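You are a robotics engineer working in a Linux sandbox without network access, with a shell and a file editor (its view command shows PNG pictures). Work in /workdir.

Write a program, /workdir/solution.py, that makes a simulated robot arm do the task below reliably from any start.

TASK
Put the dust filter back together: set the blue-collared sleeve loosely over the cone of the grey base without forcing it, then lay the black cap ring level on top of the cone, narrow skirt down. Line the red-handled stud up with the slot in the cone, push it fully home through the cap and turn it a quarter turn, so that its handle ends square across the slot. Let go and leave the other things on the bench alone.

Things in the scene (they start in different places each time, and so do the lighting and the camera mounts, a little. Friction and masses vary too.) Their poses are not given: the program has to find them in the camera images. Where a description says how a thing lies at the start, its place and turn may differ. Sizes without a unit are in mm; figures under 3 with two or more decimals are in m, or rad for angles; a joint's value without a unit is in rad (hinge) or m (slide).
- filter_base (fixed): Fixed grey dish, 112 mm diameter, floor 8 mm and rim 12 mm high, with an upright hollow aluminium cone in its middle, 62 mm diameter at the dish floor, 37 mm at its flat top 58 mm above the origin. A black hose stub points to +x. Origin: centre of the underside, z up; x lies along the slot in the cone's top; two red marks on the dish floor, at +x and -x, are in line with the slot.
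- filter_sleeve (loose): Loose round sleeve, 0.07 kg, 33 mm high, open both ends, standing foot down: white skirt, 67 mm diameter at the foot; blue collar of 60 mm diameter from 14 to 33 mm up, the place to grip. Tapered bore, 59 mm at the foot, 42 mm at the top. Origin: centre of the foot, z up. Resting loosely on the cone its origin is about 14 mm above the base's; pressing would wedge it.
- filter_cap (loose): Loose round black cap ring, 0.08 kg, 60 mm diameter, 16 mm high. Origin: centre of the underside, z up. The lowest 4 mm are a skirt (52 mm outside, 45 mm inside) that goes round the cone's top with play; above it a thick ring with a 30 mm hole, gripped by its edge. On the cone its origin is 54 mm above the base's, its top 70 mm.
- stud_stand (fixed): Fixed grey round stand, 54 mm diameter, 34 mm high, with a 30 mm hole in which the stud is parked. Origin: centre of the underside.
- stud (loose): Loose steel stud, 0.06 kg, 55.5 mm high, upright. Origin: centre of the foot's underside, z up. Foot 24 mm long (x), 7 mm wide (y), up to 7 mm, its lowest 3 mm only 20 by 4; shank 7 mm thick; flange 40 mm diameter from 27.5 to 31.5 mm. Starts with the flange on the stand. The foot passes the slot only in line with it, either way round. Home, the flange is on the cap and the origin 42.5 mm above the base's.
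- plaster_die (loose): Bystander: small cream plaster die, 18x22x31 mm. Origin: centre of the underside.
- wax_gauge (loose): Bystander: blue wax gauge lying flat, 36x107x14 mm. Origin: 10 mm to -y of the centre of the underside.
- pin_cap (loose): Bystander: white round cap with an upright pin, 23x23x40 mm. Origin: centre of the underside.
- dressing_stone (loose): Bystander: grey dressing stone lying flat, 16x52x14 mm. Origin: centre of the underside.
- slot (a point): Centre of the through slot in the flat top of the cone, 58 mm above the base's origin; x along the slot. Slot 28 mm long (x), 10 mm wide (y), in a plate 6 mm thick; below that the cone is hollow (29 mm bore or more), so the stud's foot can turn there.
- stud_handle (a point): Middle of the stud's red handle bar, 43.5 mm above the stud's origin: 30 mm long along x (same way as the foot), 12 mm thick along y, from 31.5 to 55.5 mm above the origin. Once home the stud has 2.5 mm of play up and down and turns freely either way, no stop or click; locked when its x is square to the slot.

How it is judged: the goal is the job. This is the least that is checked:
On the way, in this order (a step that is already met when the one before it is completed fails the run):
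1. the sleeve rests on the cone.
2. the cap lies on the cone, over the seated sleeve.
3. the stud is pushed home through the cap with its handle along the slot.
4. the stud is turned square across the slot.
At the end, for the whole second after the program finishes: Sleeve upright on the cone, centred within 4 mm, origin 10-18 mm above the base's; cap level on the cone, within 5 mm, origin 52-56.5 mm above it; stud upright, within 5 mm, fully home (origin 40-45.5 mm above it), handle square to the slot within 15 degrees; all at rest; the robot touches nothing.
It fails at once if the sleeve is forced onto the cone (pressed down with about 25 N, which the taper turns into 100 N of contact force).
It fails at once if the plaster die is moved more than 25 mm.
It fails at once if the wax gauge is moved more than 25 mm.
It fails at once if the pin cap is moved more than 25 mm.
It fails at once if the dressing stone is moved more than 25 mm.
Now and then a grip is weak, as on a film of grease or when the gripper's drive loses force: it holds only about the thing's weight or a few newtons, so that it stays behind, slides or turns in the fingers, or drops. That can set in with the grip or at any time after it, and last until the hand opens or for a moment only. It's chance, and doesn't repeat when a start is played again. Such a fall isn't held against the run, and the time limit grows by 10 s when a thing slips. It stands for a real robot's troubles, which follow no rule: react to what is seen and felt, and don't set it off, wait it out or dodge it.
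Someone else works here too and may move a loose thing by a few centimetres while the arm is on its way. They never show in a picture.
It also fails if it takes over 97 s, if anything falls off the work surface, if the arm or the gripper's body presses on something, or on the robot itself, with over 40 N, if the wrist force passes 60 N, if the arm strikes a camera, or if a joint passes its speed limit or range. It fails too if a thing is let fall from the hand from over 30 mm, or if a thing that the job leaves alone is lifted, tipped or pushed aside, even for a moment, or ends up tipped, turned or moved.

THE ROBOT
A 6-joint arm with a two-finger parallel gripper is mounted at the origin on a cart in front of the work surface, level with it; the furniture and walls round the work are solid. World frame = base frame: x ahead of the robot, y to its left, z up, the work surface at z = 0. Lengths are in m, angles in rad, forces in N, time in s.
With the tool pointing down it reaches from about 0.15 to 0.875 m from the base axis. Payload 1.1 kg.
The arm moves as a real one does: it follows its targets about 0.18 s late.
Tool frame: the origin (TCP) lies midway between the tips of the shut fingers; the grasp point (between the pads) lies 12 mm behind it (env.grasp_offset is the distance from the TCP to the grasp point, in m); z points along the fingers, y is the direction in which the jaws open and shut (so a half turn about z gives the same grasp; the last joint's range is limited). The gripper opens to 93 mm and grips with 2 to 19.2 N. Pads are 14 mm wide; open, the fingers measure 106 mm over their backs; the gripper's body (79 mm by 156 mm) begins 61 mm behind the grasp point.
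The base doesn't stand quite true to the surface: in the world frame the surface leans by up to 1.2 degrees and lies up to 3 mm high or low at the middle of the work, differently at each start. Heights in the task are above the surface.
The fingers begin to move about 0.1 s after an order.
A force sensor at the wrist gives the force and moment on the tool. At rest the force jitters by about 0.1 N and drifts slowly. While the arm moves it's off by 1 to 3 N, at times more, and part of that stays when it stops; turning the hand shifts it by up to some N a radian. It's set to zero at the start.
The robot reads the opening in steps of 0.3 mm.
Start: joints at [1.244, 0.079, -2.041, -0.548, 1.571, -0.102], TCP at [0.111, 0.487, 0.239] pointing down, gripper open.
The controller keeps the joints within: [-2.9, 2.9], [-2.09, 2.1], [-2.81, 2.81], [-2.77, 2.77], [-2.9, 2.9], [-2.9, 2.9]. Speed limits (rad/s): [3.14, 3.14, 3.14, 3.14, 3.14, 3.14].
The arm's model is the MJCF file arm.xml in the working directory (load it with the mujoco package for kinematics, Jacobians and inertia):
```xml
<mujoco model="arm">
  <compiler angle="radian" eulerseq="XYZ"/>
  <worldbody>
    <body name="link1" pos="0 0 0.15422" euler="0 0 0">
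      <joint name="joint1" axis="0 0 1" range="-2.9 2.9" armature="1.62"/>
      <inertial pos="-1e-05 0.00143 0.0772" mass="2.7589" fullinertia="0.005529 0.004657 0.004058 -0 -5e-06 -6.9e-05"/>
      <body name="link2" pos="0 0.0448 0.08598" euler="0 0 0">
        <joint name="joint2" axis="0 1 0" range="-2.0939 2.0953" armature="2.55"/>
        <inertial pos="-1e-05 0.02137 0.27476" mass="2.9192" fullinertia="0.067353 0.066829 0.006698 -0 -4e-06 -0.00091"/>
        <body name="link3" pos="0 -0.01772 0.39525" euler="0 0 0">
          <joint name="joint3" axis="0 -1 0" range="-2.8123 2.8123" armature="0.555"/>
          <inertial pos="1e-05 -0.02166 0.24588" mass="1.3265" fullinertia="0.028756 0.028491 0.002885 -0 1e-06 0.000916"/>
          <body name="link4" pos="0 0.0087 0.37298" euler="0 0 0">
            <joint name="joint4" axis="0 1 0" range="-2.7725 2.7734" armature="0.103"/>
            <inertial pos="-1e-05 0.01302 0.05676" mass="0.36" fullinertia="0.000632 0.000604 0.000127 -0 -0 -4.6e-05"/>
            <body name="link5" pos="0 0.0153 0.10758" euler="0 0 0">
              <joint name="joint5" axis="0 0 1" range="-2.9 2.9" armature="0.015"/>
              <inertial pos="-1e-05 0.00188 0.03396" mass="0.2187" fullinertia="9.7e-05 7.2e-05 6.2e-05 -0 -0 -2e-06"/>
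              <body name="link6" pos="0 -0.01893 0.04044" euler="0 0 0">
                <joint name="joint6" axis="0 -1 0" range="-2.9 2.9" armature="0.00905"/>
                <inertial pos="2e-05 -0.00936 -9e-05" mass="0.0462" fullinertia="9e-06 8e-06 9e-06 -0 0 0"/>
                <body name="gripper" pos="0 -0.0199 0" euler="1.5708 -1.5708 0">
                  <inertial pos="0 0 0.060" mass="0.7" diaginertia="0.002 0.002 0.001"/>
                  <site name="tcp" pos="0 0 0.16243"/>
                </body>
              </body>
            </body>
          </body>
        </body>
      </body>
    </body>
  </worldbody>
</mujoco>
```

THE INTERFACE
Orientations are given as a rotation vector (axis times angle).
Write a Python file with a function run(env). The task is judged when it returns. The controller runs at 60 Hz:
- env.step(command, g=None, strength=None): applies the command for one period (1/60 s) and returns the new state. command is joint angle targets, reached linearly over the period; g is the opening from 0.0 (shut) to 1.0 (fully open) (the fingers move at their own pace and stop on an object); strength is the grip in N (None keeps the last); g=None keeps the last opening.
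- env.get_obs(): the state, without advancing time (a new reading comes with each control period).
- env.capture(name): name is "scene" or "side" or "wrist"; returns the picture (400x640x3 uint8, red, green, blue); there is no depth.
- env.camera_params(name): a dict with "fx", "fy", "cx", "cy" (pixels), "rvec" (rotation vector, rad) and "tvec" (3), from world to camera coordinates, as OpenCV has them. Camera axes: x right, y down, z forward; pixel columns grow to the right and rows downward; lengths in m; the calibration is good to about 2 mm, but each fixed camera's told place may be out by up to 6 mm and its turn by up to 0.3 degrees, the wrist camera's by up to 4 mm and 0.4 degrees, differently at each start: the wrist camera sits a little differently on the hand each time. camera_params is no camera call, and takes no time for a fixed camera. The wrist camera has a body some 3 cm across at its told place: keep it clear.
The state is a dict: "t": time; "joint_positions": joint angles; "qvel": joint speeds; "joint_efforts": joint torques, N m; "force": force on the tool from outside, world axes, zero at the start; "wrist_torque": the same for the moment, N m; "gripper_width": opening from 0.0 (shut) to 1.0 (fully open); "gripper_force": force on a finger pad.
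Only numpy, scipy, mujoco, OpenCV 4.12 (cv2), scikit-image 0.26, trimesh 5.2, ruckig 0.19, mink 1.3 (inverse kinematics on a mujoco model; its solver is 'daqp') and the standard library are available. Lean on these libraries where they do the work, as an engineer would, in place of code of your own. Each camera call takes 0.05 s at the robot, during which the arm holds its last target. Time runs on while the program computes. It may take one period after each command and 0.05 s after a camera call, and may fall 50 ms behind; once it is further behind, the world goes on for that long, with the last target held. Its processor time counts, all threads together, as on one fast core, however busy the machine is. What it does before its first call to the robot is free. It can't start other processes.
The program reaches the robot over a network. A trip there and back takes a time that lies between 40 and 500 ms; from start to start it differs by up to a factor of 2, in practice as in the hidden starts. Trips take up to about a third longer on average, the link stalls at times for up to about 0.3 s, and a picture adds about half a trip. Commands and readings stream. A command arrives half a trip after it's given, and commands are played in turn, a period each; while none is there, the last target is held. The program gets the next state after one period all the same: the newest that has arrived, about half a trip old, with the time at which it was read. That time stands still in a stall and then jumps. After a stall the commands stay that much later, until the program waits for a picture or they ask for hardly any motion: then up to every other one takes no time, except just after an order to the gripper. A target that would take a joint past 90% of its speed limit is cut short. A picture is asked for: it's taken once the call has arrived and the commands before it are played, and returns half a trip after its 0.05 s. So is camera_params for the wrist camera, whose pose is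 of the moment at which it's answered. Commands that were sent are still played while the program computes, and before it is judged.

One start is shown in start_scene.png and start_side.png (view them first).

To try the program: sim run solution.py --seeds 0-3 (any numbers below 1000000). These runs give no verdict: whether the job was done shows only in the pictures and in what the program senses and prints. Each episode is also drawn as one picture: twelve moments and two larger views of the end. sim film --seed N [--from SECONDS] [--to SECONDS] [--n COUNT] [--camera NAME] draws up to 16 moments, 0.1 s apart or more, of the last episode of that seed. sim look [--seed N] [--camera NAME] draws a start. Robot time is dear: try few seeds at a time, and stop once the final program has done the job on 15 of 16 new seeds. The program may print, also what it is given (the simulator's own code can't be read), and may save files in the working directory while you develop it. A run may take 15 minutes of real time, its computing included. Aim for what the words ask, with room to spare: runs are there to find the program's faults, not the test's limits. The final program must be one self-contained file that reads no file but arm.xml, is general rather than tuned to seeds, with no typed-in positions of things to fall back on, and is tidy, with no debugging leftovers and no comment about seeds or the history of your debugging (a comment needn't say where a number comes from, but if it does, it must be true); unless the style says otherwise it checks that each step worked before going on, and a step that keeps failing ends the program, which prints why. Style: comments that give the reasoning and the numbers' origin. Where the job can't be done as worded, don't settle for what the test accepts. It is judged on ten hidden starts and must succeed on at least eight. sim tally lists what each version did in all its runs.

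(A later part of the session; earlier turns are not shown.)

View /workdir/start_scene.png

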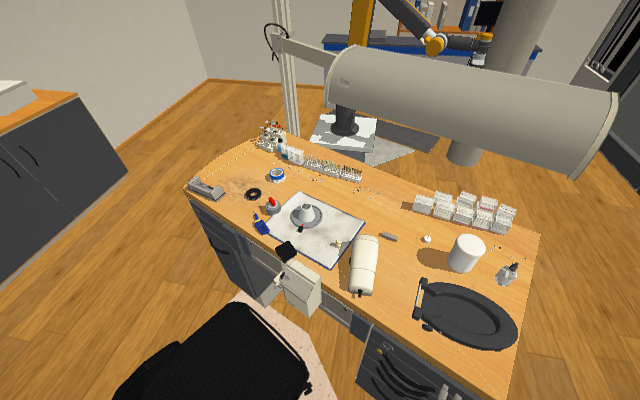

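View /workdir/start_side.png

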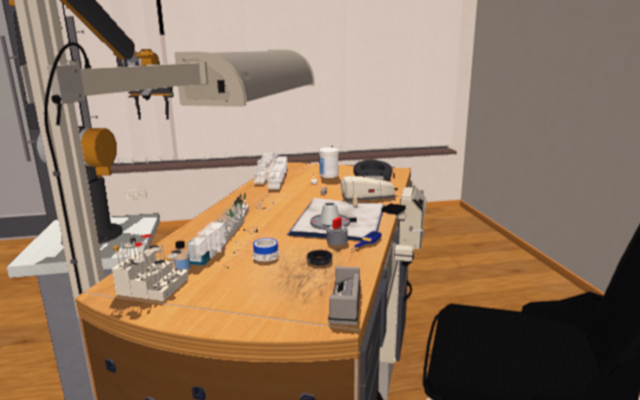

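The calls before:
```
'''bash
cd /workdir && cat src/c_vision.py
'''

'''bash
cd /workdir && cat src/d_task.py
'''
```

```text


# ---------------------------------------------------------------- pictures and calibration

@dataclass
class View:
    """A wrist picture and where it was taken."""
    image: np.ndarray
    K: np.ndarray
    hand: np.ndarray   # TCP pose
    mount: np.ndarray  # camera in the tool frame
    jaws: float        # opening, m
    holding: bool = False

    def __post_init__(self):
        self.masks = {}

    @property
    def camera(self):
        return self.hand @ self.mount

    def project(self, points):
        camera = self.camera
        p = (points - camera[:3, 3]) @ camera[:3, :3] @ self.K.T
        return p[..., :2] / np.maximum(p[..., 2:], 1e-3)

    def backproject(self, pixels, plane):
        """Where the pixels' rays meet the xy plane of a pose."""
        camera = self.camera
        rays = np.insert(pixels, 2, 1, axis=-1) @ (camera[:3, :3] @ np.linalg.inv(self.K)).T
        reach = (plane[:3, 3] - camera[:3, 3]) @ plane[:3, 2] / (rays @ plane[:3, 2])
        return camera[:3, 3] + rays * np.asarray(reach)[..., None]

    def unhidden(self):
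        """1 where neither the gripper nor the picture's border is in the way."""
        if "unhidden" not in self.masks:
            mask = np.zeros(self.image.shape[:2], np.float32)
            mask[3:-12, 3:-3] = 1
            # Generous slices of a finger and its carriage: z, half width, thickness.
            finger = [(0.002, 0.008, 0.007), (-0.04, 0.012, 0.014), (-0.07, 0.014, 0.018)]
            carriage = [(-0.066, 0.016, 0.04), (-0.09, 0.016, 0.04)]
            # The camera sits to one side, so a held handle is in front of the other finger.
            sides = (1,) if self.holding and self.jaws < 0.04 else (1, -1)
            for side, slices in product(sides, (finger, carriage)):
                corners = np.array([[x, side * (self.jaws / 2 + y), z] for z, half, thick in slices
                                    for x in (-half, half) for y in (-0.0015, thick)])
                outline = cv2.convexHull(self.project(apply(self.hand, corners)).astype(np.int32))
                cv2.fillConvexPoly(mask, outline, 0)
            self.masks["unhidden"] = mask
        return self.masks["unhidden"]

    def colour(self, part):
        """Per pixel, from 0 to about 1, how much it has the part's colour. Ratios make shadows drop out."""
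        if part not in self.masks:
            r, g, b = cv2.split(cv2.GaussianBlur(self.image.astype(np.float32), (0, 0), 0.6))
            if part is SLEEVE:
                mask = (b - r) / (b + r + 20) / 0.3
            elif part is STUD:
                mask = ((r - g - abs(g - b)) / (r + g + 20) - 0.12) / 0.25
            else:
                # Shaded wood is nearly as dark as the cap, but it stays orange.
                shade = (r + 1.5 * abs(r - b) + 1) / np.percentile(r[::8, ::8], 80)
                mask = -np.log(shade) / 1.35
            self.masks[part] = np.clip(mask, 0, 1.7 if part is CAP else 1).astype(np.float32)
        return self.masks[part]

    def blobs(self, part):
        """The patches of the part's colour, each as an array of pixels."""
        found = []
        for level in (0.3, 0.55, 0.8) if part is CAP else (0.5,):  # a sheen can pale the cap
            mask = np.uint8(self.colour(part) * self.unhidden() > level)
            _, labels, stats, _ = cv2.connectedComponentsWithStats(mask)
            found += [np.argwhere(labels[y:y + h, x:x + w].T == k) + np.array([x, y], float)
                      for k, (x, y, w, h, area) in enumerate(stats)
                      if k and area >= (10 if part is STUD else 100)]
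        return found


def sample(image, pixels):
    pixels = pixels.astype(np.float32)
    return cv2.remap(image, pixels[..., 0], pixels[..., 1], cv2.INTER_LINEAR)


def match_bench_texture(views):
    """Spots of the bench seen twice, as rows of (view, view, pixel, pixel, is bare wood).

    Each picture is first redrawn as seen from straight above at 1 mm per pixel. The same spot
    then looks alike in all, and lies within 14 mm however the camera and the bench are off.
    """
    to_bench = np.array([[0, -0.001, 0.8], [-0.001, 0, 0.25], [0, 0, 1]])
    patch, reach = 11, 14
    flats = []
    for view in views:
        camera = view.camera
        H = view.K @ camera[:3, :3].T @ np.c_[np.eye(3)[:, :2], -camera[:3, 3]] @ to_bench
        layers = np.dstack([view.image.astype(np.float32) + 10, view.unhidden()])
        r, g, b, usable = cv2.split(cv2.warpPerspective(
            layers, H, (720, 480), flags=cv2.WARP_INVERSE_MAP | cv2.INTER_LINEAR))
        log = np.log(r + g + b + 1)
        detail = cv2.GaussianBlur(log, (0, 0), 1) - cv2.GaussianBlur(log, (0, 0), 3)
        kernel = np.ones((2 * patch + 1,) * 2)
        usable = cv2.erode(np.uint8((usable > 0.5) & (abs(detail) < 0.2)), kernel)  # no hard edges
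        wood = cv2.erode(np.uint8((r > 1.25 * b) & (r < 2 * g)), kernel)
        flats.append((H, np.tanh(detail / 0.05), usable, wood))

    def vertex(three):
        return 0.5 * (three[0] - three[2]) / (three[0] - 2 * three[1] + three[2] - 1e-9)

    def window(image, x, y, half):
        return image[y - half:y + half + 1, x - half:x + half + 1]

    matches = []
    for i, (H, detail, usable, wood) in enumerate(flats):
        # The wood is faint beside the mat's specks, so it gets its own share of the spots.
        groups = [cv2.goodFeaturesToTrack(detail, count, 0.003, 18, mask=usable & mask, blockSize=11)
                  for count, mask in ((110, wood), (40, 1 - wood))]
        for x, y in (spot for group in groups if group is not None for spot in group[:, 0].astype(int)):
            for j, (H2, detail2, usable2, _) in enumerate(flats):
                area = window(detail2, x, y, patch + reach)
                if j == i or not usable2[y, x] or min(area.shape) <= 2 * (patch + reach):
                    continue
                score = cv2.matchTemplate(area, window(detail, x, y, patch), cv2.TM_CCOEFF_NORMED)
                _, best, _, (u, v) = cv2.minMaxLoc(score)
                if best > 0.7 and 0 < u < 2 * reach and 0 < v < 2 * reach:
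                    a = H @ [x, y, 1]
                    b = H2 @ [x + u - reach + vertex(score[v, u - 1:u + 2]),
                              y + v - reach + vertex(score[v - 1:v + 2, u]), 1]
                    matches.append([i, j, *a[:2] / a[2], *b[:2] / b[2], wood[y, x]])
    return np.array(matches).reshape(-1, 7)


def calibrate(views):
    """The camera's true mount and the bench's pose, from how the pictures overlap.

    The two rays to a spot must meet, and for bare wood they must meet in the bench's plane.
    The mat is raised and rumpled, so it tells nothing about that plane.
    """
    matches = match_bench_texture(views)
    wood = matches[:, 6] > 0
    if wood.sum() < 60:
        raise Failed("too little of the bench was recognised to calibrate the camera")
    hands = np.array([view.hand for view in views])[matches[:, :2].astype(int)]
    sights = np.insert(matches[:, 2:6].reshape(-1, 2, 2), 2, 1, axis=2) @ np.linalg.inv(views[0].K).T
    spread = np.array([0.004] * 3 + [0.007] * 3 + [0.003, 0.02, 0.02])  # the stated tolerances

    def unpack(x):
        lean = pose(WORK_MIDDLE + x[6] * UP, rotvec([x[7], x[8], 0])) @ pose(-WORK_MIDDLE)
        return views[0].mount @ pose(x[:3], rotvec(x[3:6])), lean

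    def misses(x):
        mount, bench = unpack(x)
        cameras = hands @ mount
        origin, ray = cameras[..., :3, 3], (cameras[..., :3, :3] @ sights[..., None])[..., 0]
        hit = origin + ray * ((bench[:3, 3] - origin) @ bench[:3, 2] / (ray @ bench[:3, 2]))[..., None]
        gap = hit[:, 0] - hit[:, 1]
        across = np.cross(ray[:, 0], ray[:, 1])
        skew = (gap * across).sum(1) / np.linalg.norm(across, axis=1)
        return np.r_[1000 * gap[wood, :2].ravel(), 1000 * skew[~wood], 0.3 * x / spread]

    rough = least_squares(misses, np.zeros(9), loss="soft_l1", x_scale=spread, ftol=1e-3)
    fine = least_squares(misses, rough.x, loss="cauchy", f_scale=0.3, x_scale=spread, ftol=1e-5)
    if np.median(abs(fine.fun)) > 1.0:
        raise Failed("the camera calibration did not converge")
    return unpack(fine.x)


# ---------------------------------------------------------------- finding the parts

def in_work_area(point):
    return 0.32 < point[0] < 0.85 and -0.5 < point[1] < 0.3


def find_base(views, bench):
    """The base's pose (x along the slot, either way) from its red marks, or None.

    In the pictures the marks measure about 5 x 11 mm and lie 88 mm apart.
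    """
    floor = bench @ lift(0.0083)
    marks = []
    for view in views:
        for blob in view.blobs(STUD):
            centre, right, down = view.backproject(blob.mean(0) + [[0, 0], [1, 0], [0, 1]], floor)
            area = len(blob) * np.linalg.norm(np.cross(right - centre, down - centre))
            if 30e-6 < area < 110e-6 and in_work_area(centre):
                marks.append(centre)
    marks = np.array(marks)
    groups = [marks[np.linalg.norm(marks - mark, axis=1) < 0.002] for mark in marks]
    spots = [(len(group), np.median(group, axis=0)) for group in groups if len(group) >= 2]
    pairs = [(m * n, a, b) for (m, a), (n, b) in combinations(spots, 2)
             if abs(np.linalg.norm(a - b) - 0.088) < 0.002]
    if not pairs:
        return None
    a, b = apply(np.linalg.inv(floor), np.array(max(pairs, key=lambda pair: pair[0])[1:]))
    return bench @ pose((a + b) / 2) @ spin(wrap(np.arctan2(*(a - b)[1::-1]), np.pi))


def find_gauge(views, bench):
    """The wax gauge's body, or None: a solid blue oblong, where the sleeve's collar is a ring."""
    for view in views:
        for blob in view.blobs(SLEEVE):
            points = apply(np.linalg.inv(bench), view.backproject(blob, bench @ lift(0.01)))
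            centre, size, angle = cv2.minAreaRect(np.float32(points[:, :2]))
            solid = len(blob) > 0.8 * cv2.contourArea(cv2.convexHull(np.float32(blob)))
            if solid and in_work_area(centre) and 0.026 < min(size) < 0.046 and 0.05 < max(size) < 0.085:
                return bench @ pose([*centre, 0]) @ spin(np.radians(angle + 90 * (size[1] > size[0])))
    return None


def drum(radius, bottom, top):
    angles = np.linspace(0, 2 * np.pi, 48, endpoint=False)
    return np.array([[radius * np.cos(a), radius * np.sin(a), z] for z in (bottom, top) for a in angles])


def rounded_box(half, centre, radius):
    ball = np.array([d for d in product((-1, 0, 1), repeat=3) if any(d)])
    ball = radius * ball / np.linalg.norm(ball, axis=1, keepdims=True)
    corners = np.array(list(product((-1, 1), repeat=3))) * np.subtract(half, radius) + centre
    return (corners[:, None] + ball).reshape(-1, 3)


# Points round what is coloured on each part: the collar, the thick ring, the handle. The task's
# sizes, less the rounding of the edges that shows in the pictures.
SHAPES = {SLEEVE: drum(0.0295, 0.0145, 0.0325), CAP: drum(0.0297, 0.004, 0.0155),
          STUD: rounded_box([0.015, 0.006, 0.012], [0, 0, 0.0435], 0.0025)}
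OUTLINE_POINTS = 60


class Fit(NamedTuple):
    T: np.ndarray
    support: float  # the share of the visible outline that the pictures bear out


def best_fit(fits):
    return max(fits, key=lambda fit: fit.support, default=Fit(None, 0.0))


def trace_outline(view, part, T, reach):
    """Look for the part's edge within `reach` pixels of where pose T would put it.

    Returns the outline's points (part's frame) where an edge was found, the outline's normals,
    the edge's pixels, and how many points were in view.
    """
    pixels = view.project(apply(T, SHAPES[part]))
    hull = cv2.convexHull(pixels.astype(np.float32), returnPoints=False)[:, 0]
    hull = np.r_[hull, hull[0]]
    sides = np.diff(pixels[hull], axis=0)
    lengths = np.linalg.norm(sides, axis=1)
    at = np.interp((np.arange(OUTLINE_POINTS) + 0.5) / OUTLINE_POINTS * lengths.sum(),
                   np.r_[0, lengths.cumsum()], np.arange(len(hull)))
    side, share = at.astype(int), (at % 1)[:, None]
    points = (1 - share) * SHAPES[part][hull[side]] + share * SHAPES[part][hull[side + 1]]
    normals = sides[side, ::-1] * [1, -1] / lengths[side, None]
    expected = view.project(apply(T, points))

    offsets = np.arange(-reach - 1.5, reach + 1.6, 0.25)
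    probes = expected[:, None] + offsets[:, None] * normals[:, None]
    colour, unhidden = sample(view.colour(part), probes), sample(view.unhidden(), probes) > 0.99
    drop = (colour[:, :-12] - colour[:, 12:]) * unhidden[:, :-12] * unhidden[:, 12:]  # over 3 pixels
    offsets = offsets[6:-6]
    nearest = offsets[(drop * (1 - 0.3 * abs(offsets) / reach)).argmax(1)]
    weight = np.maximum(drop, 1e-3) ** 2 * (abs(offsets - nearest[:, None]) <= 2)
    edges = expected + normals * (weight @ offsets / weight.sum(1))[:, None]

    # The colour mask ends about a pixel early; the true edge is where the picture changes fastest.
    offsets = np.arange(-1.5, 3.1, 0.5)
    profile = sample(view.image, edges[:, None] + offsets[:, None] * normals[:, None]).astype(float)
    weight = (np.diff(profile, axis=1) ** 2).sum(2) + 1e-3
    edges += normals * (weight @ (offsets[1:] - 0.25) / weight.sum(1))[:, None]
    in_view = unhidden[:, unhidden.shape[1] // 2]
    found = in_view & (drop.max(1) > 0.25)
    return points[found], normals[found], edges[found], in_view.sum()


def fit_pose(views, part, T, freedom, reaches=(12, 8, 4, 3)):
    """Move pose T until the part's outline lies on the edges in the pictures.

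    freedom is how far it may plausibly shift along (m) and turn about (rad) its own x, y, z.
    """
    freedom = np.array(freedom)
    free = np.flatnonzero(freedom)
    middle = SHAPES[part].mean(0)

    def moved(x):
        change = np.zeros(6)
        change[free] = x[1:] * freedom[free]
        return T @ pose(middle + change[:3], rotvec(change[3:])) @ pose(-middle)

    def misses(x):
        # Blur and light make an outline look up to a pixel larger or smaller all round. That has
        # its own unknown, x[0], or it would be mistaken for a change of distance.
        now = moved(x)
        return np.concatenate([dot(view.project(apply(now, points)) - edges, normals) + np.tanh(x[0])
                               for view, (points, normals, edges, _) in zip(views, traces)])

    def residuals(x, scale):
        # Stray edges are damped. An edge is good to 0.5 pixel, but about ten in a row err alike.
        return np.r_[0.6 * scale * np.arctan(misses(x) / scale), x]

    x = np.zeros(1 + len(free))
    for reach in reaches:
        traces = [trace_outline(view, part, moved(x), reach) for view in views]
        x = least_squares(residuals, x, args=(reach / 2,), ftol=1e-3, max_nfev=8).x
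    in_view = sum(trace[3] for trace in traces)
    return Fit(moved(x), (abs(misses(x)) < 1.3).sum() / max(in_view, 0.4 * OUTLINE_POINTS))


def on_the_level(part):
    """Freedom for a part that stands upright at a known height."""
    return [0.02, 0.02, 0, 0, 0, 1.0 * (part is STUD)]


def start_turns(part):
    """Turns to start a fit from, so that one is within 0.6 rad of the handle's."""
    return (0, 1, 2) if part is STUD else (0,)


def find_standing(views, part, bench):
    """Search the pictures for the part as it stands at the start."""
    level = bench @ lift(part.rest)
    middle = SHAPES[part].mean(0)
    tried, fits = [], []
    for view in views:
        for blob in view.blobs(part):
            outline = cv2.convexHull(blob.astype(np.float32))
            centre = view.backproject((blob.min(0) + blob.max(0)) / 2, level @ pose(middle))
            T = pose(centre, level[:3, :3]) @ pose(-middle)
            if not in_work_area(centre) or any(np.linalg.norm(centre - c) < 0.005 for c in tried):
                continue
            expected = cv2.convexHull(view.project(apply(T, SHAPES[part])).astype(np.float32))
            if 0.5 < cv2.contourArea(outline) / cv2.contourArea(expected) < 1.7:
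                tried.append(centre)
                fits += [fit_pose(views, part, T @ spin(turn), on_the_level(part))
                         for turn in start_turns(part)]
    return best_fit(fits)


def find_fallen(views, part, bench):
    """Search two or more pictures for the part lying anyhow."""
    middle = SHAPES[part].mean(0)
    size = np.ptp(SHAPES[part], axis=0).max()
    rays = []
    for view in views:
        for blob in view.blobs(part):
            pixel, radius = cv2.minEnclosingCircle(np.float32(blob))
            origin, point = view.camera[:3, 3], view.backproject(np.array(pixel), bench @ lift(0.025))
            far = np.linalg.norm(point - origin)
            if in_work_area(point) and 0.6 < 2 * radius * far / view.K[0, 0] / size < 2.2:
                rays.append((view, origin, (point - origin) / far))
    centres = []
    for (one, a, u), (other, b, v) in combinations(rays, 2):
        if one is not other:
            s, t = np.linalg.lstsq(np.c_[u, -v], b - a, rcond=None)[0]
            centre = (a + s * u + b + t * v) / 2
            if (np.linalg.norm(a + s * u - centre) < 0.004 and -0.01 < centre[2] < 0.13
                    and all(np.linalg.norm(centre - c) > 0.01 for c in centres)):
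                centres.append(centre)

    if part is STUD:  # a box looks the same after a half turn, so these cover all its attitudes
        starts = [rotvec(turn * UP) @ rotvec(tip) for turn in (0, 1, 2)
                  for tip in ([0, 0, 0], [QUARTER, 0, 0], [0, QUARTER, 0])]
    else:
        starts = [np.eye(3)] + [rotvec(turn * UP) @ rotvec([0.5, 0, 0]) for turn in (0, 1.6, 3.1, 4.7)]
    freedom = [0.02] * 3 + [0.5, 0.5, 0.5 * (part is STUD)]
    T, support = best_fit(fit_pose(views, part, pose(centre, R) @ pose(-middle), freedom)
                          for centre, R in product(centres, starts))
    if T is None:
        return Fit(None, 0.0)

    # The outline is the same end over end, so take the reading that is right way up.
    return Fit(T if T[2, 2] > 0 else T @ pose(2 * middle, rotvec([np.pi, 0, 0])), support)


def toppled(part, T, bench):
    """Whether a part found at T is on its side, or so low that it must be upside down."""
    T = np.linalg.inv(bench) @ T
    below_colour = SHAPES[part][:, 2].min()
    return T[2, 2] < 0.6 or T[2, 3] < -0.6 * below_colour
```

```text


# ---------------------------------------------------------------- the robot

GRIP = 19.0  # N, nearly the most there is; none of the parts minds being squeezed
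LIGHT_GRIP = 7.0  # N: two pads then slide before they can press the sleeve down with 25 N


class Robot:
    """Streams joint targets and keeps the newest readings."""

    def __init__(self, env, world):
        self.env, self.world = env, world
        self.obs = env.get_obs()
        self.q = np.array(self.obs["joint_positions"])
        self.opening, self.strength = 1.0, GRIP
        self.gripped = None  # the opening at which the fingers stopped on a part
        self.faltered = False  # whether the grip has been weak since the part was last looked at
        told = env.camera_params("wrist")
        self.K = np.array([[told["fx"], 0, told["cx"]], [0, told["fy"], told["cy"]], [0, 0, 1]])
        self.mount = np.linalg.inv(pose(told["tvec"], rotvec(told["rvec"])) @ self.hand)

    @property
    def hand(self):
        return self.world.tcp(self.obs["joint_positions"])

    @property
    def jaws(self):
        return self.obs["gripper_width"] * JAWS_OPEN

    @property
    def lost_hold(self):
        return self.gripped is not None and self.jaws < self.gripped - 0.006

    @property
    def weak(self):
        return self.gripped is not None and self.obs["gripper_force"] < 0.6 * self.strength

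    def step(self, q):
        self.q = q
        self.obs = self.env.step(q, self.opening, self.strength)
        self.faltered |= self.weak

    def settle(self):
        """Wait until the readings show the arm at rest: on its target, or held off it by contact."""
        began = self.obs["t"]
        for _ in range(90):
            self.step(self.q)
            off = np.linalg.norm((self.obs["joint_positions"] - self.q) * LEVER)
            if (np.linalg.norm(self.obs["qvel"] * LEVER) < 0.004
                    and (off < 0.0004 or self.obs["t"] - began > 0.5)):
                return

    def look(self):
        self.settle()
        image = self.env.capture("wrist")
        self.obs = self.env.get_obs()
        return View(image, self.K, self.hand, self.mount, self.jaws, self.gripped is not None)

    def set_jaws(self, opening):
        """Wait until the fingers have moved and stopped again, by the robot's own clock."""
        self.opening, self.gripped = opening, None
        first = last = self.jaws
        since = self.obs["t"]
        for _ in range(120):
            self.step(self.q)
            if abs(self.jaws - last) > 0.0005:
                last, since = self.jaws, self.obs["t"]
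            moved = abs(last - first) > 0.003 or abs(last - opening * JAWS_OPEN) < 0.003
            if moved and self.obs["t"] - since > 0.08:
                return

    def follow(self, path):
        """Run along a joint-space polyline. Its legs overlap by 0.15 s, which barely cuts corners."""
        order = InputParameter(6)
        order.synchronization = Synchronization.Phase  # keeps each leg straight, as it was checked
        order.max_velocity = JOINT_SPEED
        order.max_acceleration = (3.0 if self.gripped is None else 2.5) * JOINT_SPEED
        order.max_jerk = 20 * JOINT_SPEED
        moves = np.zeros((0, 6))
        for a, b in zip(path, path[1:]):
            order.current_position, order.target_position = a, b
            leg = Trajectory(6)
            Ruckig(6).calculate(order, leg)
            times = np.linspace(0, leg.duration, int(leg.duration / DT) + 2)
            more = np.diff([leg.at_time(t)[0] for t in times], axis=0)
            shared = min(9, len(moves), len(more) // 2)
            more[:shared] += moves[len(moves) - shared:]
            moves = np.r_[moves[:len(moves) - shared], more]
        self.play(path[0] + moves.cumsum(0))

    def travel(self, goal):
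        self.follow(Route(self.world, self.q, goal).plan())

    def line_to(self, goal, shares):
        """Postures along the straight way from the present target to a TCP pose."""
        start = self.world.tcp(self.q)
        turn = Rotation.from_matrix(goal[:3, :3] @ start[:3, :3].T).as_rotvec()
        poses = np.array([pose(start[:3, 3] + s * (goal - start)[:3, 3], rotvec(s * turn) @ start[:3, :3])
                          for s in shares])
        return inverse_kinematics(poses, branch_of(self.q))

    def slide(self, goal, speed, limit=None):
        """Move the TCP in a straight line at up to `speed`. See play() for the rest."""
        far = np.linalg.norm((goal - self.world.tcp(self.q))[:3, 3])
        end = self.line_to(goal, [1])[0]
        shares = eased(np.nanmax([far / speed, 2 * travel_time(self.q, end)]))
        return self.play(self.line_to(goal, shares), limit)

    def play(self, postures, limit=None):
        """Stream postures. Returns False if the wrist force changed by over `limit` N first."""
        if not (abs(postures) < self.world.limits + 0.015).all():
            raise Retry("a straight move would leave the arm's range")
        rest = self.obs["force"]
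        for k, q in enumerate(postures):
            read_at = self.obs["t"]
            self.step(q)
            if self.lost_hold:
                self.brake(postures[k:])
                raise Retry("it slipped out of the fingers")
            if limit is None:
                continue
            while self.obs["t"] == read_at:  # the link has stalled: don't push on blind
                self.step(q)
            if np.linalg.norm(self.obs["force"] - rest) > limit:
                # The targets run 0.3 s ahead of the readings, so go back to where it was felt.
                for back in np.linspace(q, self.obs["joint_positions"], 4)[1:]:
                    self.step(back)
                return False
        return True

    def brake(self, postures):
        """Come to a stop within 0.25 s, staying on the checked path."""
        for at in np.linspace(1, 0, 15).cumsum():
            self.step(np.array([np.interp(at, np.arange(len(postures)), joint) for joint in postures.T]))


def eased(seconds, ramp=0.2):
    """Progress from 0 to 1 per period: constant speed for `seconds`, with smoothed ends."""
    speed = np.convolve(np.ones(int(seconds / DT) + 1), np.hanning(int(ramp / DT)))
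    return speed.cumsum() / speed.sum()


# ---------------------------------------------------------------- the job

# Up, and over the lamp's shade (top 0.47 m) with the finger tips above 0.5 m.
OVER_THE_LAMP = np.array([[1.15, 0.08, -1.2, 0.29, 1.57, -0.1], [-0.35, 0.35, -0.92, 0.3, 1.57, -0.1]])
# Hand poses (x, y, z, turn, tilt) that cover the bench and keep 25 mm from the bracket.
# They differ in turn and tilt, because that is what tells the camera's mount from the bench's pose.
SURVEY = [(0.64, -0.22, 0.22, -0.3, 0.0), (0.55, -0.29, 0.14, -1.9, 0.0), (0.55, -0.18, 0.13, -0.5, 0.4),
          (0.64, -0.05, 0.14, -0.5, 0.35), (0.60, 0.0, 0.14, 2.1, -0.6)]
SPARE_VIEWS = [(0.56, 0.02, 0.13, -0.8, 0.55), (0.66, -0.1, 0.15, 1.4, -0.1)]
SEEN, CLEARLY_SEEN = 0.55, 0.8  # shares of a part's outline that the pictures bear out
ATTEMPTS = 4
# Stages of the way down: height above the seat, speed, and the force that stops it. The arm gives
# about 5 N per mm and a stop takes 0.3 s, so where contact is likely it goes at 12 mm/s.
# The sleeve is let go 2 mm high and settles by its own weight; the stud is pushed until it stops.
DESCENT = {SLEEVE: [(0.010, 0.04, 5), (0.002, 0.012, 3)],
           CAP: [(0.007, 0.04, 5), (0.0005, 0.012, 3)],
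           STUD: [(0.018, 0.025, 5), (-0.005, 0.012, 3)]}
# A part is down when it is this near its seat. Blocked, it would be 44, 4 or at least 12.5 mm high.
DOWN = {SLEEVE: 0.008, CAP: 0.0032, STUD: 0.007}
# Along and across the slot, in which the stud's foot has 2 mm and 1.5 mm of play each way.
NUDGES = [(0, 0), (0, 0.0015), (0, -0.0015), (0.002, 0), (-0.002, 0), (0, 0.003), (0, -0.003)]


class Job:
    def __init__(self, env):
        self.world = World()
        self.robot = Robot(env, self.world)
        self.bench = self.base = None
        self.where = {}   # the last known pose of each part
        self.grip = None  # TCP in the held part's frame
        self.views = []   # taken since a part was last touched

    def note(self, part, T):
        self.where[part] = T
        self.world.put(part.name, T)

    def seat(self, part):
        return self.base @ lift(part.seat)

    def is_seated(self, part):
        off = np.linalg.inv(self.seat(part)) @ self.where[part]
        return np.hypot(*off[:2, 3]) < 0.004 and abs(off[2, 3]) < 0.0035 and off[2, 2] > np.cos(0.1)

    # ---- looking

    def view_from(self, x, y, z, turn, tilt):
        T = pose([x, y, z]) @ spin(turn) @ pose(rotation=hand_rotation(tilt))
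        self.robot.travel(inverse_kinematics(T, (1, 1)))
        return self.robot.look()

    def survey(self):
        """Calibrate, and find everything."""
        robot, world = self.robot, self.world
        robot.opening = 0.1  # shut fingers hide less of the bench
        robot.follow([robot.q, *OVER_THE_LAMP])
        views = [self.view_from(*place) for place in SURVEY]
        robot.mount, self.bench = calibrate(views)
        views = [replace(view, mount=robot.mount) for view in views]
        world.put("bench", self.bench)
        world.put("gauge", find_gauge(views, self.bench))
        spare = list(SPARE_VIEWS)
        while (base := find_base(views, self.bench)) is None:
            if not spare:
                raise Failed("the base's red marks were not found")
            views.append(self.view_from(*spare.pop(0)))
        self.base = base
        world.put("dish", base)
        world.put("cone", base)
        for part in PARTS:
            fit = Fit(None, 0.0)
            for first in range(len(views) - 1):  # if it was moved meanwhile, only the later ones agree
                if fit.support < CLEARLY_SEEN:
                    fit = best_fit([fit, find_standing(views[first:], part, self.bench)])
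            log("found", part.name, *fit)
            if fit.T is None:
                raise Failed(f"the {part.name} was not found")
            self.note(part, fit.T)
        world.put("stand", self.where[STUD] @ lift(-STUD.rest))
        robot.opening = 1.0

    def check_places(self, part):
        """Look again from above the part, since someone may have moved it or its neighbour."""
        view = self.robot.look()
        self.views.append(view)
        for thing in (CAP, SLEEVE) if part is SLEEVE else (part,):
            fit = fit_pose([view], thing, self.where[thing], on_the_level(thing))
            if fit.support < CLEARLY_SEEN:
                moved = find_standing([view], thing, self.bench)
                if moved.support >= CLEARLY_SEEN and np.linalg.norm((moved.T - fit.T)[:3, 3]) < 0.08:
                    fit = moved
            log("sight", thing.name, *fit, view, self.where[thing])
            if fit.support >= (SEEN if thing is part else CLEARLY_SEEN):
                self.note(thing, fit.T)
            elif thing is part:
                raise Retry("it is not where it was")

    def search(self, part):
        """Find a part that has got away, with as few extra views as will do."""
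        views = self.views
        views.append(self.robot.look())
        lost_at = self.robot.hand[:2, 3]
        places = sorted(SURVEY + SPARE_VIEWS, key=lambda place: np.linalg.norm(place[:2] - lost_at))
        while True:
            fit = best_fit([find_standing(views, part, self.bench), self.find_seated(views, part)])
            if fit.support < 0.9 and len(views) > 1:
                fallen = find_fallen(views, part, self.bench)
                if fallen.support > fit.support + 0.1:  # more freedom always fits a little better
                    fit = fallen
            log("search", part.name, *fit, views[-1], pose())
            if fit.support >= (CLEARLY_SEEN if len(views) < 3 else SEEN):
                if not toppled(part, fit.T, self.bench):
                    self.note(part, fit.T)
                    return
                if len(views) > 3:
                    raise Failed(f"the {part.name} has fallen over, and the arm has no room to right it")
            if not places:
                raise Failed(f"the {part.name} can't be found any more")
            views.append(self.view_from(*places.pop(0)))

    def find_seated(self, views, part):
        return best_fit(fit_pose(views, part, self.seat(part) @ spin(turn), on_the_level(part))
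                        for turn in start_turns(part))

    # ---- handling

    def close_on(self, part, T, stance):
        """From above the part at T, go down and grip it."""
        robot = self.robot
        self.world.put(part.name, None)
        self.grip, self.views = stance.grip, []
        if not robot.slide(T @ self.grip, 0.04, limit=6):
            raise Retry("the fingers met something on the way down")
        robot.settle()
        robot.strength = GRIP
        robot.set_jaws(0)
        width = 0.060 if part is not STUD else 0.030 if by_the_ends(stance.turn) else 0.012
        log("jaws", robot.jaws, robot.obs["gripper_force"])
        if abs(robot.jaws - width) > 0.003:
            raise Retry("the fingers did not close on it properly")
        robot.gripped, robot.faltered = robot.jaws, False

    def clear_above(self, hand):
        """A pose straight above a hand pose, from which the arm is free to travel."""
        for height in CLEAR, OFF_HANDLE, 0.05, 0.07:
            if self.world.room(self.robot.line_to(lift(height) @ hand, [1])) > LEAST_ROOM / 2:
                return lift(height) @ hand
        return hand

    def rise(self):
        self.robot.slide(self.clear_above(self.world.tcp(self.robot.q)), 0.08, limit=10)

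    def let_go(self):
        self.world.hold(None)
        self.robot.set_jaws(1)
        self.rise()

    def fetch(self, part):
        """Bring the part to just above its seat. Returns the seat, turned as the part now is."""
        robot, world = self.robot, self.world
        for _ in range(ATTEMPTS):
            planned = self.where[part]
            world.put(part.name, None)
            pick, place = choose_grasp(world, part, planned, self.base, robot.q)
            log("grasp", pick, place)
            world.put(part.name, planned)
            robot.travel(pick.q)
            self.check_places(part)
            change = np.linalg.inv(planned) @ self.where[part]
            # The jaws square the handle up, so the turn that was checked for room can stay.
            aim = planned @ pose(change[:3, 3])
            world.put(part.name, None)
            if (np.linalg.norm(change[:3, 3]) < 0.004 and abs(heading(change)) < 0.1
                    and world.room(robot.line_to(aim @ pick.grip, [0.5, 1])) > 0.75 * LEAST_ROOM):
                break
        else:
            raise Retry("it keeps moving")
        world.hold(part, pick.grip)
        lifted = self.clear_above(aim @ pick.grip)
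        carry = Route(world, robot.line_to(lifted, [1])[0], place.q).plan()
        self.close_on(part, aim, pick)
        if robot.weak or not robot.slide(lifted, 0.08, limit=10) or robot.weak:
            robot.slide(aim @ pick.grip, 0.025, limit=4)
            robot.gripped = None
            raise Retry("it was not held firmly, and was put back")
        robot.follow(carry)
        if part is not STUD:  # a ring's turn means nothing, so its frame is lined up with the jaws
            self.grip = spin(-pick.turn) @ self.grip
        return self.seat(part) @ place.grip @ np.linalg.inv(self.grip)

    def check_grip(self, part):
        """See whether the part has slid or swung in the fingers. If so, take that in and say so."""
        robot = self.robot
        view = robot.look()
        if robot.lost_hold:
            raise Retry("it slipped out of the fingers")
        felt, robot.faltered = robot.faltered, False
        expected = view.hand @ np.linalg.inv(self.grip)
        unmoved = fit_pose([view], part, expected, [0.0003] * 3 + [0] * 3, reaches=(3, 3))
        log("in hand", part.name, *unmoved, view, expected)
        if unmoved.support >= SEEN and not felt:
            return False
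        # One picture tells little about depth, so the fit leans on the physics: a part slides
        # downward far more readily than sideways, and can only swing about the jaws' axis.
        across = abs(self.grip[:3, 1]) > 0.7
        moved = best_fit(fit_pose([view], part, expected @ lift(-drop), [0.0003, 0.0003, 0.01, *swing * across])
                         for drop, swing in ((0, 0.01), (0.008, 0.01)))
        if moved.support < CLEARLY_SEEN:
            moved = fit_pose([view], part, moved.T, [0.002, 0.002, 0.01, *0.3 * across], (20, 12, 8, 4, 3))
        log("in hand2", part.name, *moved, view, expected)
        if moved.support < max(SEEN, unmoved.support + (-0.05 if felt else 0.25)):
            return False
        self.grip = np.linalg.inv(moved.T) @ view.hand
        return True

    def held_pose(self):
        return self.robot.hand @ np.linalg.inv(self.grip)

    def line_up(self, part, seat):
        """Bring a part that has shifted in the fingers upright over its seat. Returns the seat,
        which is turned if the arm has no room to do it from the side it is on."""
        robot, world = self.robot, self.world
        options = stances(world, seat, hand_turns(part)[::2], self.grip, hover(part))
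        if not options:
            raise Failed(f"the {part.name} has swung too far in the fingers to be fitted")
        best = min(options, key=lambda option: option.cost + 5 * travel_cost(robot.q, option.q))
        if travel_time(robot.q, best.q) < 0.1:
            robot.follow([robot.q, best.q])
        else:
            world.hold(part, self.grip)
            self.rise()
            robot.travel(best.q)
            world.hold(None)
        robot.settle()
        return seat @ spin(best.turn)

    def lower(self, part, seat):
        """Feel the part down onto its seat; where it is blocked, try a little to one side."""
        robot = self.robot

        def height():
            return (np.linalg.inv(seat) @ self.held_pose())[2, 3]

        shifted = self.check_grip(part)
        down = DOWN[part]
        for nudge in NUDGES:
            if shifted:
                seat = self.line_up(part, seat)
                down = max(down, 0.007)  # how far it slid is only known to a few mm
            aim = seat @ pose(seat[:3, :3].T @ self.base[:3, :2] @ nudge)
            robot.strength = LIGHT_GRIP if part is SLEEVE else GRIP
            if any(nudge):
                robot.slide(aim @ lift(height()) @ self.grip, 0.02)
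            for level, speed, limit in DESCENT[part]:
                if level < height() and not robot.slide(aim @ lift(level) @ self.grip, speed, limit):
                    break
            # A blocked stud may slide up in a weak grip, and the hand go down as if it were in.
            if part is STUD or robot.faltered:
                shifted = self.check_grip(part)
            else:
                robot.settle()
                shifted = False
            log("lowered", height(), robot.obs["force"])
            if height() < DOWN[part]:
                return
            robot.slide(lift(hover(part) - height() if shifted else 0.006) @ robot.hand, 0.05)
            robot.settle()
        raise Failed(f"the {part.name} does not go down onto its seat")

    def turn(self, angles):
        """Turn the held stud as far toward one of `angles` as there is room for."""
        robot = self.robot
        # Ease the flange off the cap, by half the 2.5 mm of play, so that nothing rubs.
        robot.slide(lift(0.0012) @ robot.hand, 0.02)
        T, branch = self.world.tcp(robot.q) @ np.linalg.inv(self.grip), branch_of(robot.q)
        _, sweep = best_sweep(self.world, T, self.grip, branch, angles)

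        def postures(shares):
            return inverse_kinematics(T @ spin(sweep * shares) @ self.grip, branch)

        tenths = postures(np.linspace(0, 1, 11))
        seconds = max(abs(sweep) / 0.8, 12 * travel_time(tenths[:-1], tenths[1:]).max())
        robot.play(postures(eased(seconds, ramp=0.5)), limit=15)
        log("turned", sweep)
        robot.settle()

    def release(self, part):
        """Let go of the fitted part and see how it lies."""
        self.let_go()
        self.views = [self.robot.look()]
        fit = self.find_seated(self.views, part)
        log("placed", part.name, *fit, self.views[0], self.seat(part))
        self.note(part, fit.T)
        if fit.support < SEEN or not self.is_seated(part):
            raise Retry("it does not lie on its seat")

    # ---- the steps

    def fit(self, part):
        if self.is_seated(part):
            return
        seat = self.fetch(part)
        self.world.hold(None)  # from here on it is meant to touch
        self.lower(part, seat)
        if part is STUD:
            self.turn((QUARTER, -QUARTER))
        self.release(part)

    def lock(self, part):
        """Fit the stud, and grip it anew for as long as its handle isn't square to the slot."""
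        self.fit(part)
        for _ in range(ATTEMPTS):
            left = wrap(heading(self.base) + QUARTER - heading(self.where[part]), np.pi)
            if abs(left) < np.radians(7):
                return
            self.world.put(part.name, None)
            stance = choose_regrip(self.world, self.where[part], left, self.robot.q)
            log("regrip", stance, left)
            self.world.put(part.name, self.where[part])
            self.robot.travel(stance.q)
            self.robot.settle()
            self.close_on(part, self.where[part], stance)
            self.turn([left])
            self.release(part)
        raise Retry("it does not stay turned")

    def persist(self, step, part):
        """Do a step; when it goes wrong, let go, find the part and begin the step again."""
        for _ in range(ATTEMPTS):
            try:
                return step(part)
            except Retry as why:
                print(f"The {part.name}: {why}.")
            if self.robot.gripped is not None and not self.robot.lost_hold:
                raise Failed(f"the {part.name} can be neither fitted nor safely let go")
            self.world.put(part.name, None)
            self.let_go()
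            self.search(part)
        raise Failed(f"the {part.name} was not fitted in {ATTEMPTS} attempts")


def run(env):
    job = Job(env)
    try:
        job.survey()
        log("bench", job.bench[:3, 2], apply(job.bench, WORK_MIDDLE), job.base, job.robot.mount)
        job.persist(job.fit, SLEEVE)
        job.persist(job.fit, CAP)
        job.persist(job.lock, STUD)
        print("Done: the sleeve and the cap are on and the stud is locked.")
    except (Failed, Retry) as why:
        print(f"Stopped: {why}.")
```

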